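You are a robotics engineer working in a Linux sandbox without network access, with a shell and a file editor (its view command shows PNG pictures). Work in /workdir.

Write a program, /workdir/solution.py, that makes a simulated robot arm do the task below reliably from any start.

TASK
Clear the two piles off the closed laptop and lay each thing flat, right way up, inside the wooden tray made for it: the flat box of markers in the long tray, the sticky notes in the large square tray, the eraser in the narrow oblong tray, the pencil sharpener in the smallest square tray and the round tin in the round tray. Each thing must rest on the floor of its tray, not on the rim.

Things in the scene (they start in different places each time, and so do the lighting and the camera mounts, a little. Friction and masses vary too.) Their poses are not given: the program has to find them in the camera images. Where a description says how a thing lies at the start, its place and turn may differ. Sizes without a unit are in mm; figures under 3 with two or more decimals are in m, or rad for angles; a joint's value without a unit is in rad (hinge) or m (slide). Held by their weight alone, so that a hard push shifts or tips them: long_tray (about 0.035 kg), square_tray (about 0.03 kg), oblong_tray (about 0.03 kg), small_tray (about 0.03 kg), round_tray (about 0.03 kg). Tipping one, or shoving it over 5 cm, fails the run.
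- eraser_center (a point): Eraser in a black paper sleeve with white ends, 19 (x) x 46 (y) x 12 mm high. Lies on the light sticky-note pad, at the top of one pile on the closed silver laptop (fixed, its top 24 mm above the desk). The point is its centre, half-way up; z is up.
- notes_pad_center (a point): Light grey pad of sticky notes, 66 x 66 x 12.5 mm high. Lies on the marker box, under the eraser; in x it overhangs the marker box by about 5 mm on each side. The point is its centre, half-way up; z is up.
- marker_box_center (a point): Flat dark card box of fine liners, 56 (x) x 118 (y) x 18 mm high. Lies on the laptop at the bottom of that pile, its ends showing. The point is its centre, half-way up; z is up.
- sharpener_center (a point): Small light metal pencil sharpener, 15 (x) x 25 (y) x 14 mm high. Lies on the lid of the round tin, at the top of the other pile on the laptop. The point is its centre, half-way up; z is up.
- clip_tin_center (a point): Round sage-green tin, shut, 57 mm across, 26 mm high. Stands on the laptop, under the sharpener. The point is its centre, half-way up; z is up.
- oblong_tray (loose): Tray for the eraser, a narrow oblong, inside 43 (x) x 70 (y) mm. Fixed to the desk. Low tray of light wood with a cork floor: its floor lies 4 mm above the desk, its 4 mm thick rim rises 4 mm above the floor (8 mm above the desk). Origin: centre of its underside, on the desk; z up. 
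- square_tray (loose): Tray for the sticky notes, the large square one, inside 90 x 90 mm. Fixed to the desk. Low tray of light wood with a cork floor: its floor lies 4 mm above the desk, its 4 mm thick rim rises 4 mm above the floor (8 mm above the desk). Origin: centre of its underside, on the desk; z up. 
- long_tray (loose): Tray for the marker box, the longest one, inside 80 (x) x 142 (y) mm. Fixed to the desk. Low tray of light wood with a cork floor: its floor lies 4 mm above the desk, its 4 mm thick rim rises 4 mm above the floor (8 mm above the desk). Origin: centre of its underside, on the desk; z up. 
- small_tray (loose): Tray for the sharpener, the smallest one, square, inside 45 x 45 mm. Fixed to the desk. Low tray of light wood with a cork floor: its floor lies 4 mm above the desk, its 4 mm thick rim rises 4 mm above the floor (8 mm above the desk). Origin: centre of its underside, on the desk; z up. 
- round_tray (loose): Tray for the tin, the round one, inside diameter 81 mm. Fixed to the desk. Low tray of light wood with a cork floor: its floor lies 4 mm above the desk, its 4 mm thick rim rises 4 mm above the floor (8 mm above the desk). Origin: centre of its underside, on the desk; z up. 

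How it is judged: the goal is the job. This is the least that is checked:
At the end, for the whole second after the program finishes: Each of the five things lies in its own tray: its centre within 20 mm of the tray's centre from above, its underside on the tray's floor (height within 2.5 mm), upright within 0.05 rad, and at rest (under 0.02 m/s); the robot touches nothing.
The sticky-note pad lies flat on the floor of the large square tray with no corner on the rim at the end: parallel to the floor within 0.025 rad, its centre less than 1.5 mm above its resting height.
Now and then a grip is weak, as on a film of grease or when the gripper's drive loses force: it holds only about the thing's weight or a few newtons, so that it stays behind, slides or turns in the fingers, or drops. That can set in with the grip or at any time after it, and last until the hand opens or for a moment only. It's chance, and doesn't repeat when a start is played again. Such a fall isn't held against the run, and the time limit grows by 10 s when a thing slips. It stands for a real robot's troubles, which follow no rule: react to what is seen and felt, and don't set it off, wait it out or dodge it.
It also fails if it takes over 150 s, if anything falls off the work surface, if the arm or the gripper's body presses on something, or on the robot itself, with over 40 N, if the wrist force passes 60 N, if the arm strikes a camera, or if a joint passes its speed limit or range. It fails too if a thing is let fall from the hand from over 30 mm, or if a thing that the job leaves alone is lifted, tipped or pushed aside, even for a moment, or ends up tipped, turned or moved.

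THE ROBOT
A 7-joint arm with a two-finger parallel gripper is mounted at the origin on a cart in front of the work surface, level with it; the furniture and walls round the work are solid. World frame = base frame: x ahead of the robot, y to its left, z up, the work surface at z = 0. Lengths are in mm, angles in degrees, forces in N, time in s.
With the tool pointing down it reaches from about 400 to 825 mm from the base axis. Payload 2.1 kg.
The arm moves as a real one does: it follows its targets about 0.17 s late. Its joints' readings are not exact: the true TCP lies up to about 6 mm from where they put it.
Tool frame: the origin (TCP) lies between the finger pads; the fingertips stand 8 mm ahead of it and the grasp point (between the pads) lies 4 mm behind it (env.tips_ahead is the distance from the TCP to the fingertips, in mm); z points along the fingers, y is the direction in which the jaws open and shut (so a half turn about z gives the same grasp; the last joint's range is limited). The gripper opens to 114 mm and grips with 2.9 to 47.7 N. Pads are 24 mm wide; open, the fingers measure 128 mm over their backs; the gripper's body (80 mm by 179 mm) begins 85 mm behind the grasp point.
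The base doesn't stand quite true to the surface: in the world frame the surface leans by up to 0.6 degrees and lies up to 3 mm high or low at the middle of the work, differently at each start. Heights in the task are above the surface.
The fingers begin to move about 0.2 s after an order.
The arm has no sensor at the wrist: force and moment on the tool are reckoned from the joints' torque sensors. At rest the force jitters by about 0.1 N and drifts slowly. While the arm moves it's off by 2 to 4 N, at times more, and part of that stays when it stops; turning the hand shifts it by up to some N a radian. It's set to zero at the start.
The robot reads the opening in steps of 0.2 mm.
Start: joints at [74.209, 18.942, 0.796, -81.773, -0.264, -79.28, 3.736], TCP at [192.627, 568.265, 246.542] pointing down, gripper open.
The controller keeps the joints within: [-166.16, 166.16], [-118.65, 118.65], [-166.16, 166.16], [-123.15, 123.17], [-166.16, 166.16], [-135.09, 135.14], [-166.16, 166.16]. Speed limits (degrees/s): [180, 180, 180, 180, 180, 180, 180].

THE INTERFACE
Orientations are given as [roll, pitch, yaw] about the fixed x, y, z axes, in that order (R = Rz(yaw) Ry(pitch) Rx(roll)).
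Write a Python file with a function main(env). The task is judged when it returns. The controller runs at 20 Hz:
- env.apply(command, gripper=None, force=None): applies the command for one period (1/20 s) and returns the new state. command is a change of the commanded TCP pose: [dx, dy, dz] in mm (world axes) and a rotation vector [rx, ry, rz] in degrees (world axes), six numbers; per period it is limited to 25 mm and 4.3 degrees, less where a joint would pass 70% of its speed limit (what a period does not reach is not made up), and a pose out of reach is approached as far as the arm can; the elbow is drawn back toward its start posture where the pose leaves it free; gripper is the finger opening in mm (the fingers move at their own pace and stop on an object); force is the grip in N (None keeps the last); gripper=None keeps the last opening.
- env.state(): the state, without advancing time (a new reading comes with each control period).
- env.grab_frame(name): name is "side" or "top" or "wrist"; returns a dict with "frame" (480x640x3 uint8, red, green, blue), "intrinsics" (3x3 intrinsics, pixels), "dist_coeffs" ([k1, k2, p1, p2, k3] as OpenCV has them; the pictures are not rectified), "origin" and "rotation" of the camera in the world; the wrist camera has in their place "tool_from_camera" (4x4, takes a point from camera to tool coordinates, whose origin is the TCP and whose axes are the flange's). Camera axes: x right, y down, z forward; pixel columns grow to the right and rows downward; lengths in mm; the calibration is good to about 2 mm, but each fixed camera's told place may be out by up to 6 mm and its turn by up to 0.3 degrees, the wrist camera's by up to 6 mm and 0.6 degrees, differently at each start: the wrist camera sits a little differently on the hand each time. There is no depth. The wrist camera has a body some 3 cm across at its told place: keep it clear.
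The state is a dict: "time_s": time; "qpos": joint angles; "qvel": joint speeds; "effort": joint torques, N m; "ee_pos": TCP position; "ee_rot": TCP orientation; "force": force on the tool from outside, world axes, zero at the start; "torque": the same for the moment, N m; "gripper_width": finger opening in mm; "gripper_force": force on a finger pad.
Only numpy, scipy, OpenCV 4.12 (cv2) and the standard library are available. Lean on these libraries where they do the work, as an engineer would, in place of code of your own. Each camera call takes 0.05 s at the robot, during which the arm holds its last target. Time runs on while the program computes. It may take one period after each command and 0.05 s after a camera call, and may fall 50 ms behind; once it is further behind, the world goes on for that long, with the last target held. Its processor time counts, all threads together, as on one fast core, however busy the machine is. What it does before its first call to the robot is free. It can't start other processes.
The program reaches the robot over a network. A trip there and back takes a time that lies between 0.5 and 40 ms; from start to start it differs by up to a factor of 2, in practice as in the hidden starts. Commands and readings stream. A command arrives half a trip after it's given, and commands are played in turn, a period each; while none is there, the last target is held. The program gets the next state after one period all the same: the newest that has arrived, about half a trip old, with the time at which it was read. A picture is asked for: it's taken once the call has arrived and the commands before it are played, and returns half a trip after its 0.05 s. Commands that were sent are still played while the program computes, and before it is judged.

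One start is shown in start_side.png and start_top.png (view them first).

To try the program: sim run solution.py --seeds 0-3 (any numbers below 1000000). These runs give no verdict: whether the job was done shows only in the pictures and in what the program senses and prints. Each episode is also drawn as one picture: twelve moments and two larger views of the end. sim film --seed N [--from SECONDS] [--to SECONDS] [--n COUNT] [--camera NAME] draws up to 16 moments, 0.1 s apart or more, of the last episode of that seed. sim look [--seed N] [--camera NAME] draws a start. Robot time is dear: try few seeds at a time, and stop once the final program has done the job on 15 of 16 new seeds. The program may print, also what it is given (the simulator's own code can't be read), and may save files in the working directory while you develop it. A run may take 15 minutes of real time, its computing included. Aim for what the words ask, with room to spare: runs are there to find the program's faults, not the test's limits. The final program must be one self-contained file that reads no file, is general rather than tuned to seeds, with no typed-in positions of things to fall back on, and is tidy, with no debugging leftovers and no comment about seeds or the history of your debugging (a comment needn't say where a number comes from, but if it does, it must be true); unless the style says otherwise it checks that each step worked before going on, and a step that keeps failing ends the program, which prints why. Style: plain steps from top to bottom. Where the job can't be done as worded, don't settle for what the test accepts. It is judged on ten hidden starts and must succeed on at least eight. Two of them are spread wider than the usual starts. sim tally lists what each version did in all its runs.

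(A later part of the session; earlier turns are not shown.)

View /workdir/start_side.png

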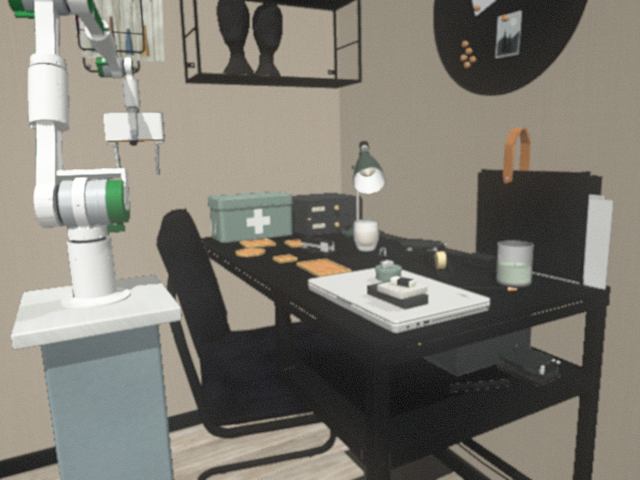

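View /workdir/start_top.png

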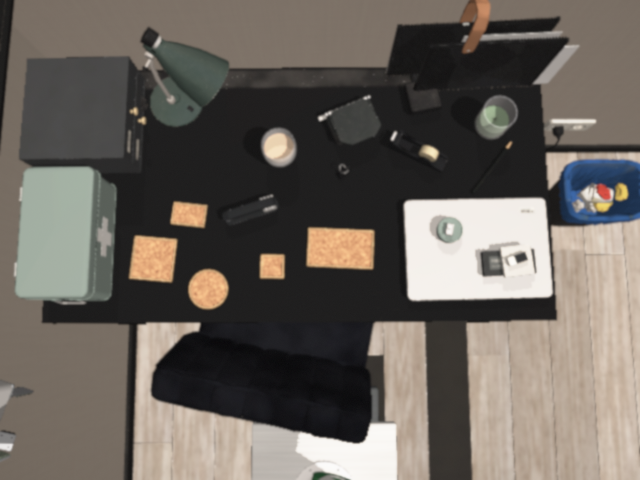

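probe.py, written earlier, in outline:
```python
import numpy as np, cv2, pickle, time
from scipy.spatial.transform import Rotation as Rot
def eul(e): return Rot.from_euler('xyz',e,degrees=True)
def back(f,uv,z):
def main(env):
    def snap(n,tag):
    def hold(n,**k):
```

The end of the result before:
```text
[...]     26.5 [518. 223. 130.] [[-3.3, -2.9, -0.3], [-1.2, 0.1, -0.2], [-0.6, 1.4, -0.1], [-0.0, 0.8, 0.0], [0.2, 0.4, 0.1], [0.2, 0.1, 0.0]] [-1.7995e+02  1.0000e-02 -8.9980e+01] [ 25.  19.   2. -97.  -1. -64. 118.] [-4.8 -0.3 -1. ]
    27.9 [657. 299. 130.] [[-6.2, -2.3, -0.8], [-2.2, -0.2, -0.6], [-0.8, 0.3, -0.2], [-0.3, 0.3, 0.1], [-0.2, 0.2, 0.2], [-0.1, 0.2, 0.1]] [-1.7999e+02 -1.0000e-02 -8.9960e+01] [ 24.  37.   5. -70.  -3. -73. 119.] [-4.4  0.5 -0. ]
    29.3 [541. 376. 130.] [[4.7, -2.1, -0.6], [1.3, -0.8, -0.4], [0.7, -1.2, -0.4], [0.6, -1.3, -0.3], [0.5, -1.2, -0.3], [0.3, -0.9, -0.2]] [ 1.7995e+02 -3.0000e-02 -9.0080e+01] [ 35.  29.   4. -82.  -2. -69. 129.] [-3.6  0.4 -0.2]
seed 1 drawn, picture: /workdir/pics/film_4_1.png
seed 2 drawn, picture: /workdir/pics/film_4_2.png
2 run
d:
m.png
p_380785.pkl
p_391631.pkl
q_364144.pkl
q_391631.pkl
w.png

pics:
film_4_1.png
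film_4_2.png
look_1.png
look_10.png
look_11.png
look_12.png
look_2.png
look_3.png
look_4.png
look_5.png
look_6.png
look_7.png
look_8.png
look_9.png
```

```bash
cd /workdir; python3 -c "
import cv2,numpy as np,pickle
for n,p in (('1','391631'),('2','364144')):
  o=pickle.load(open(f'd/q_{p}.pkl','rb'))
  I=[f['frame'][...,::-1] for t,f,s in o if t in('lap','A140','A90','B140','B90','w50','touch','tray','side3')]
  I=I[:8]+I[9:]
  cv2.imwrite(f'd/m{n}.png',np.vstack([np.hstack(I[k:k+3]) for k in range(0,12,3)]))
"
```

View /workdir/d/m1.png

View /workdir/d/m2.png

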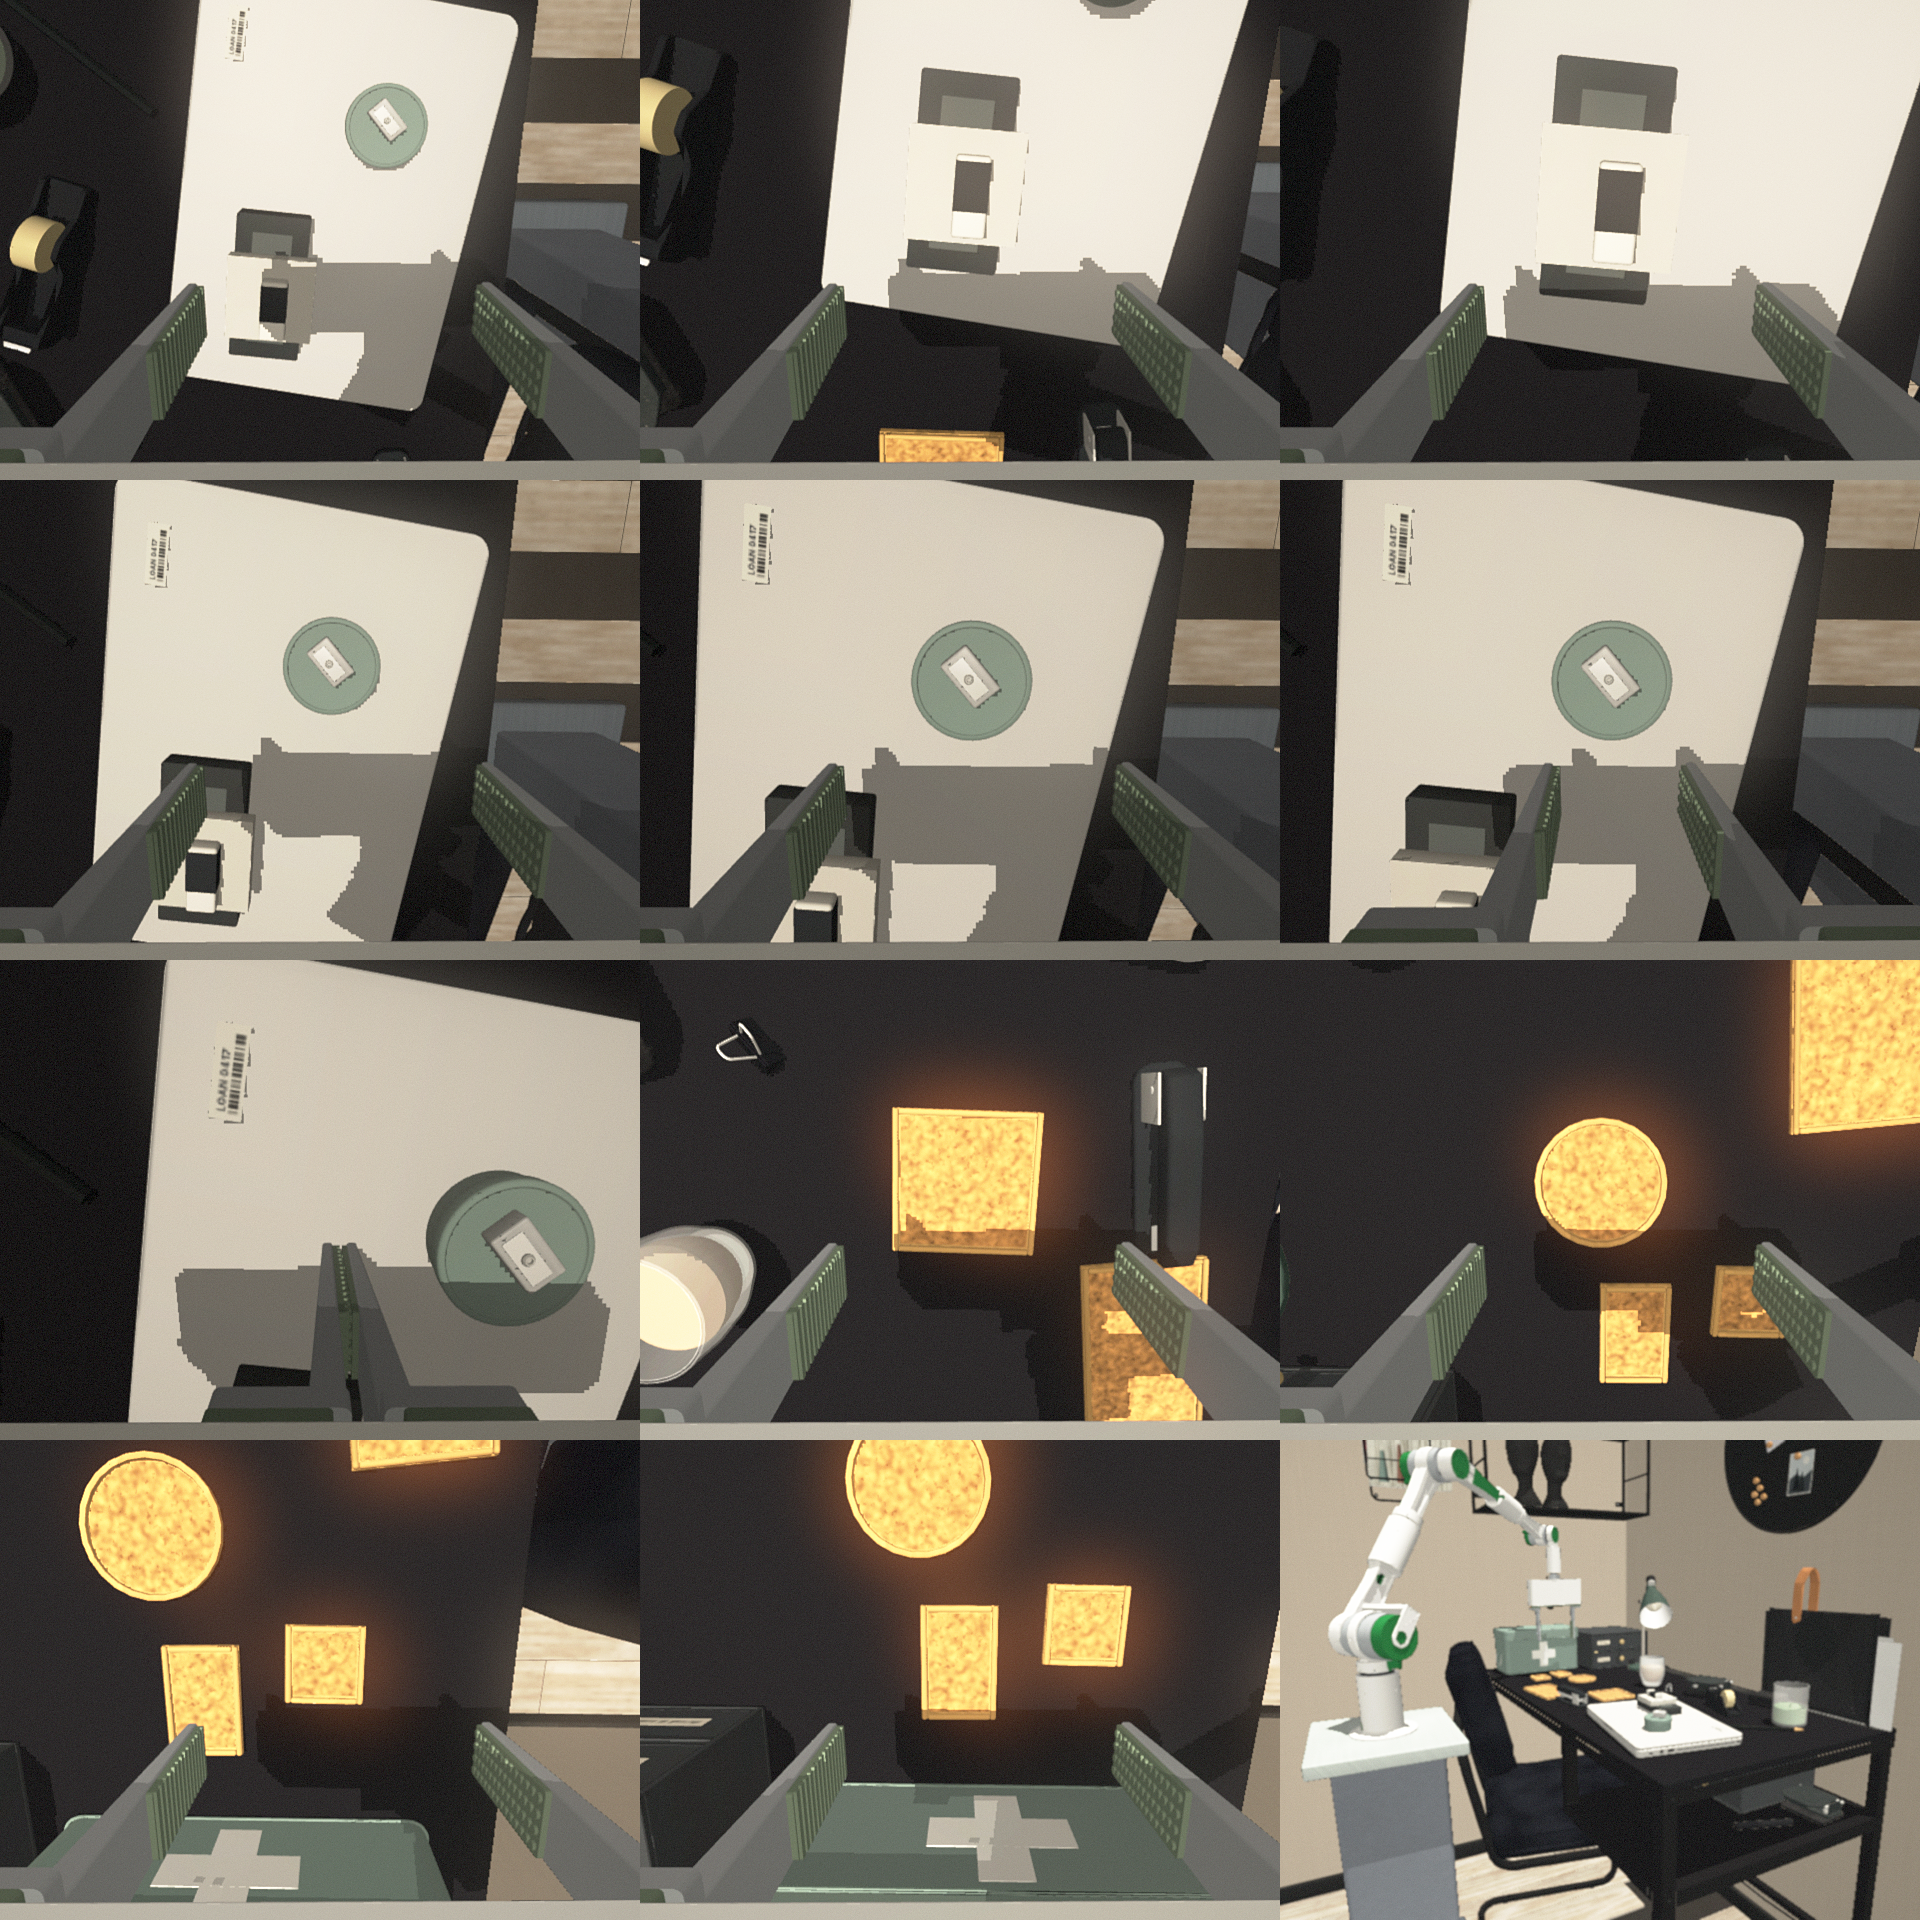

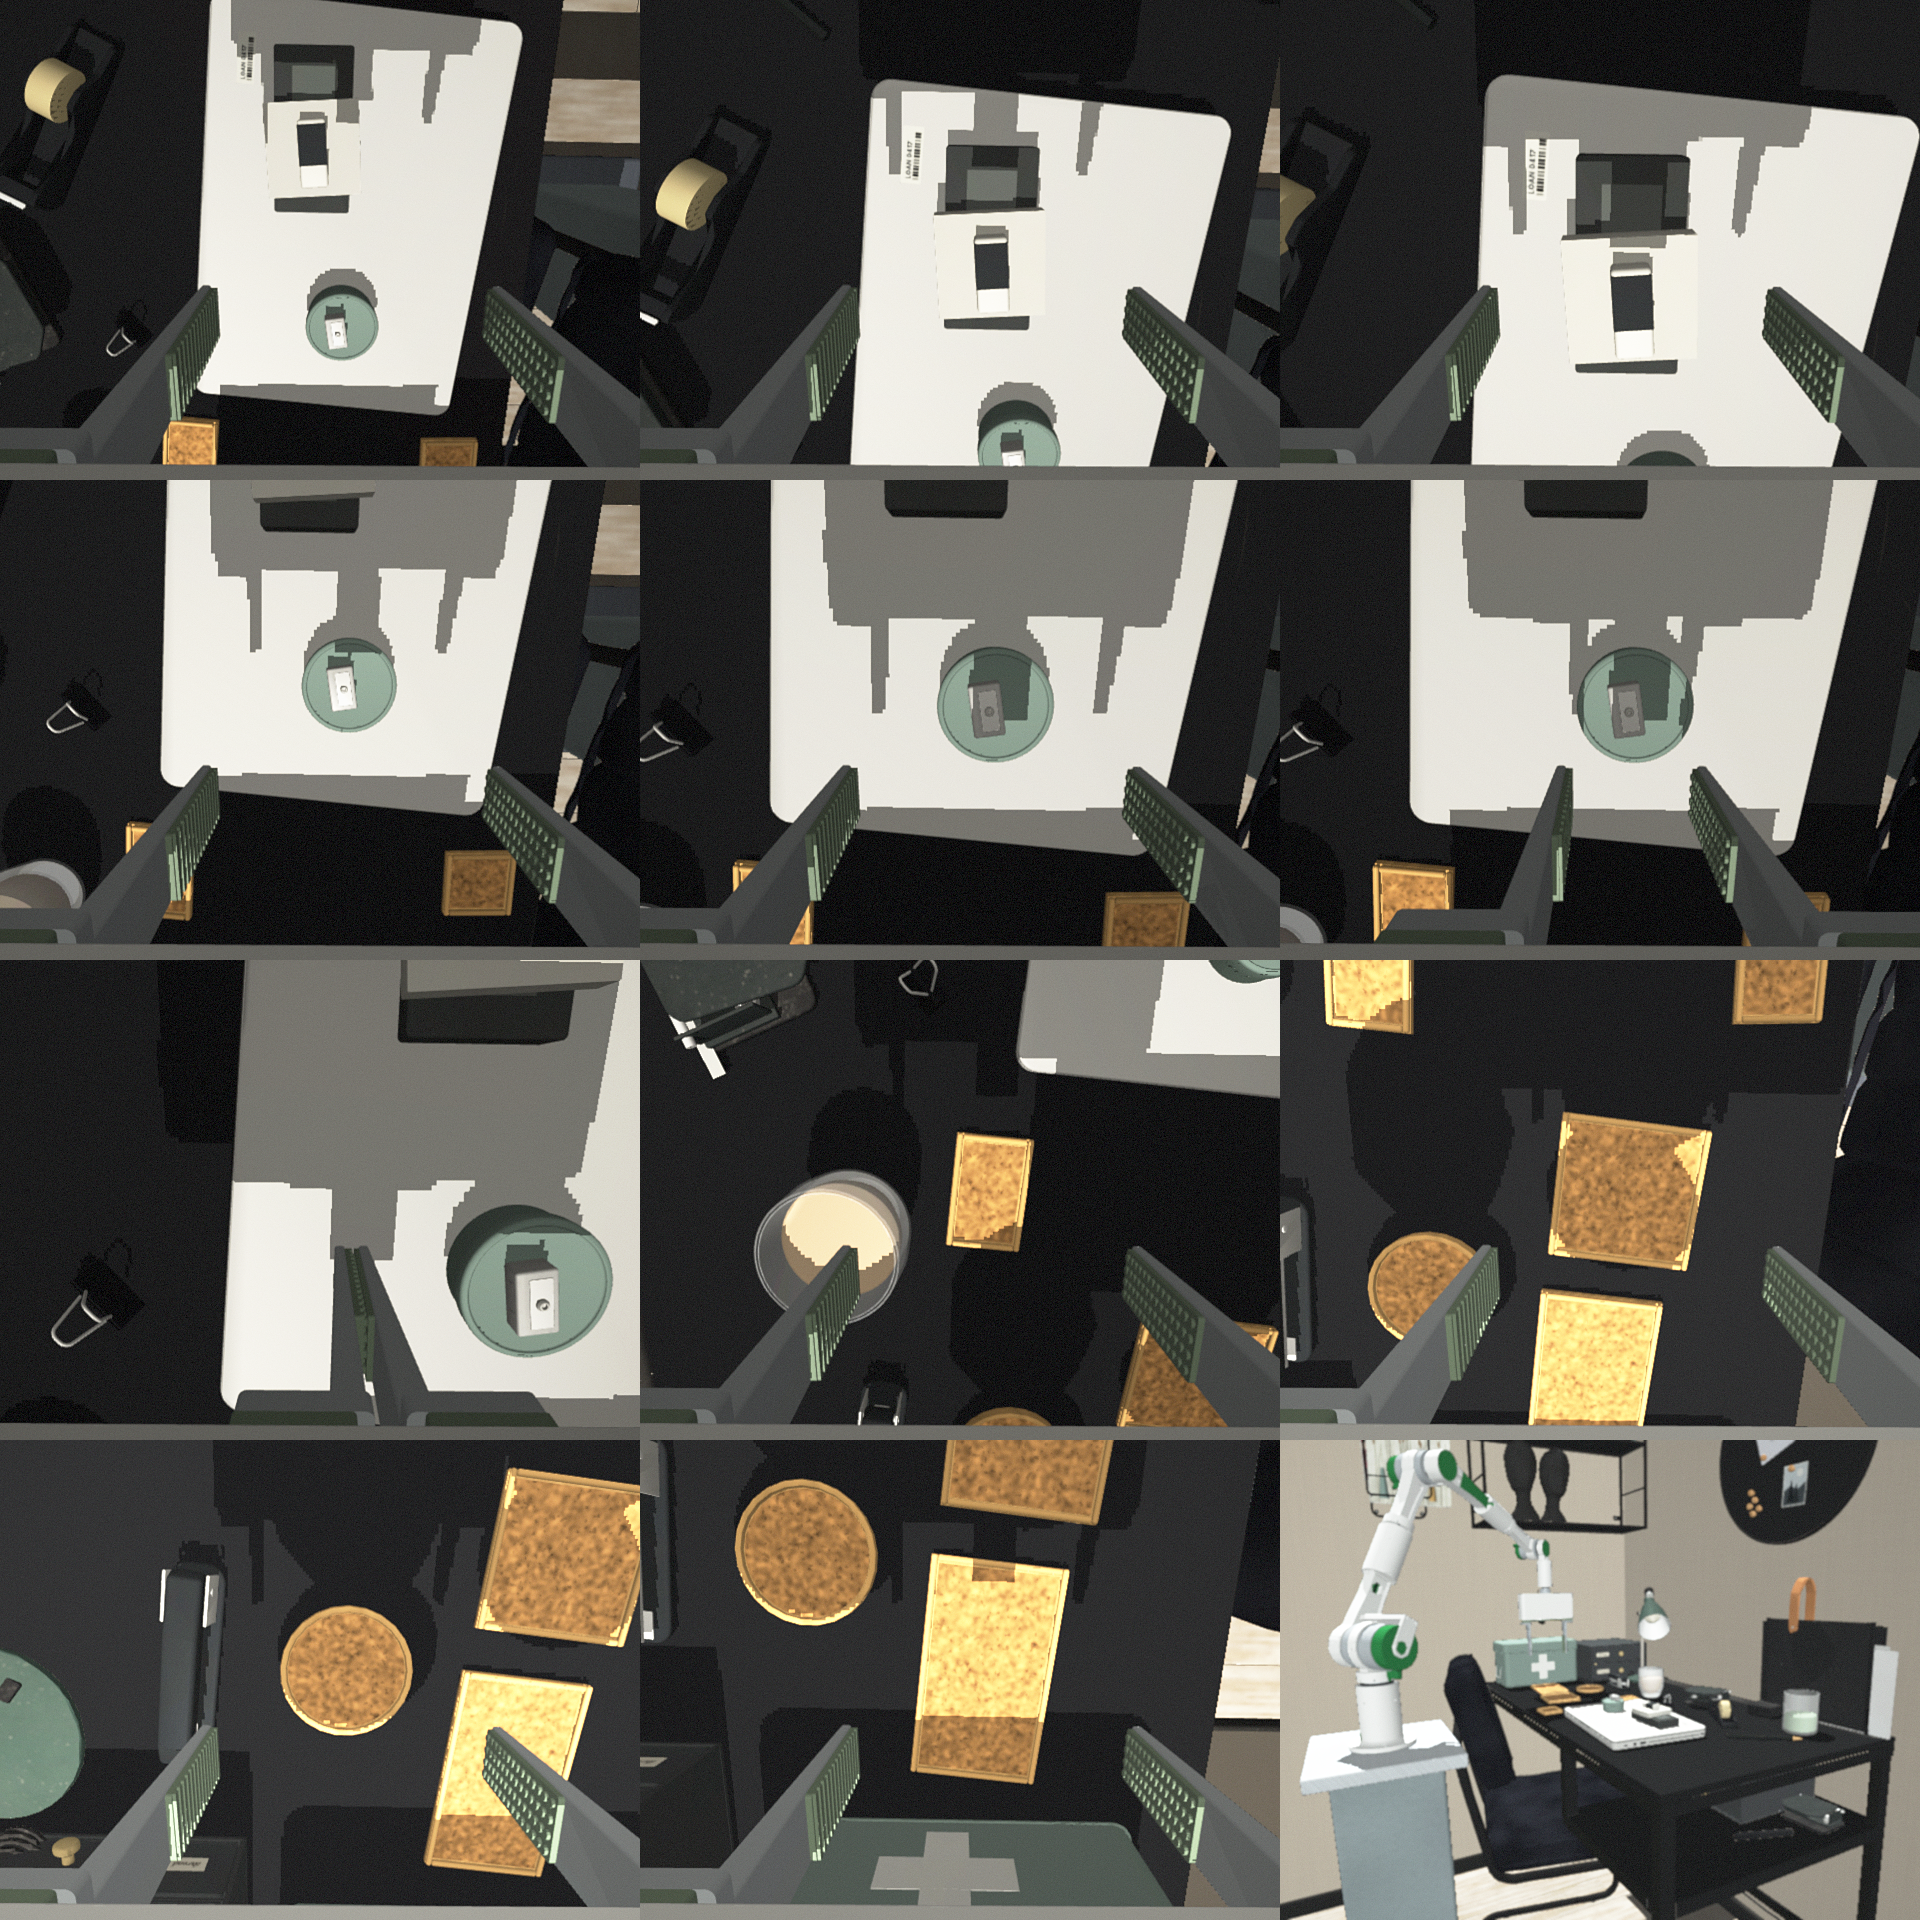

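```bash
cd /workdir; cat > a.py <<'E'
import cv2,numpy as np,pickle
from probe import *
rows=[]
for n,p in (('1','391631'),('2','364144')):
  o=pickle.load(open(f'd/q_{p}.pkl','rb'));D={t:f for t,f,s in o}
  for t in ('lap','A90'):
    im=D[t]['frame'];g=cv2.GaussianBlur(im.astype('f4'),(0,0),1.2)+2
    a=np.log((g[...,0]+g[...,1])/2/g[...,2]);b=np.log(g[...,1]/g[...,0])
    m=g.min(2)>170
    print(np.median(a[m]),np.median(b[m]),np.median(g[m],0))
    v=lambda x,k:cv2.cvtColor(np.clip(128+(x-np.median(x[m]))*k,0,255).astype('u1'),8)
    rows.append(np.hstack([im[...,::-1],v(a,1200),v(b,1200)]))
  if n=='2':
    cv2.imwrite('d/s.png',np.vstack([cv2.resize(D['side']['frame'][150:350,180:500,::-1],None,fx=4,fy=4,interpolation=2),cv2.resize(D['w50']['frame'][260:480,190:510,::-1],None,fx=4,fy=4,interpolation=2)]))
    f=D['side']
    for z in (0,60,80,100,120):
      c=back(D['top'],[276.5,138],80)[0];c[2]=z
      q=eul(f['rotation']).inv().apply(c-f['origin']);u=np.array(f['intrinsics'])@q/q[2];print(c,(u[:2]-[180,150])*4)
cv2.imwrite('d/m.png',np.vstack(rows))
E
python3 a.py
```

View /workdir/d/m.png

View /workdir/d/s.png

```text
0.067547835 -0.025739567 [241.9467  235.77274 223.17328]
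0.06884095 -0.027039424 [241.49347 235.17905 222.55405]
0.039391283 -0.009527808 [236.03613 233.59827 225.47633]
0.039200503 -0.009474254 [238.24387 235.9801  228.22066]
[761.47119465  95.83316559   0.        ] [766.05431611 433.80722295]
[761.47119465  95.83316559  60.        ] [765.77486418 356.36009574]
[761.47119465  95.83316559  80.        ] [765.68087012 330.31064029]
[761.47119465  95.83316559 100.        ] [765.58644955 304.14298587]
[761.47119465  95.83316559 120.        ] [765.49159959 277.85632616]
```

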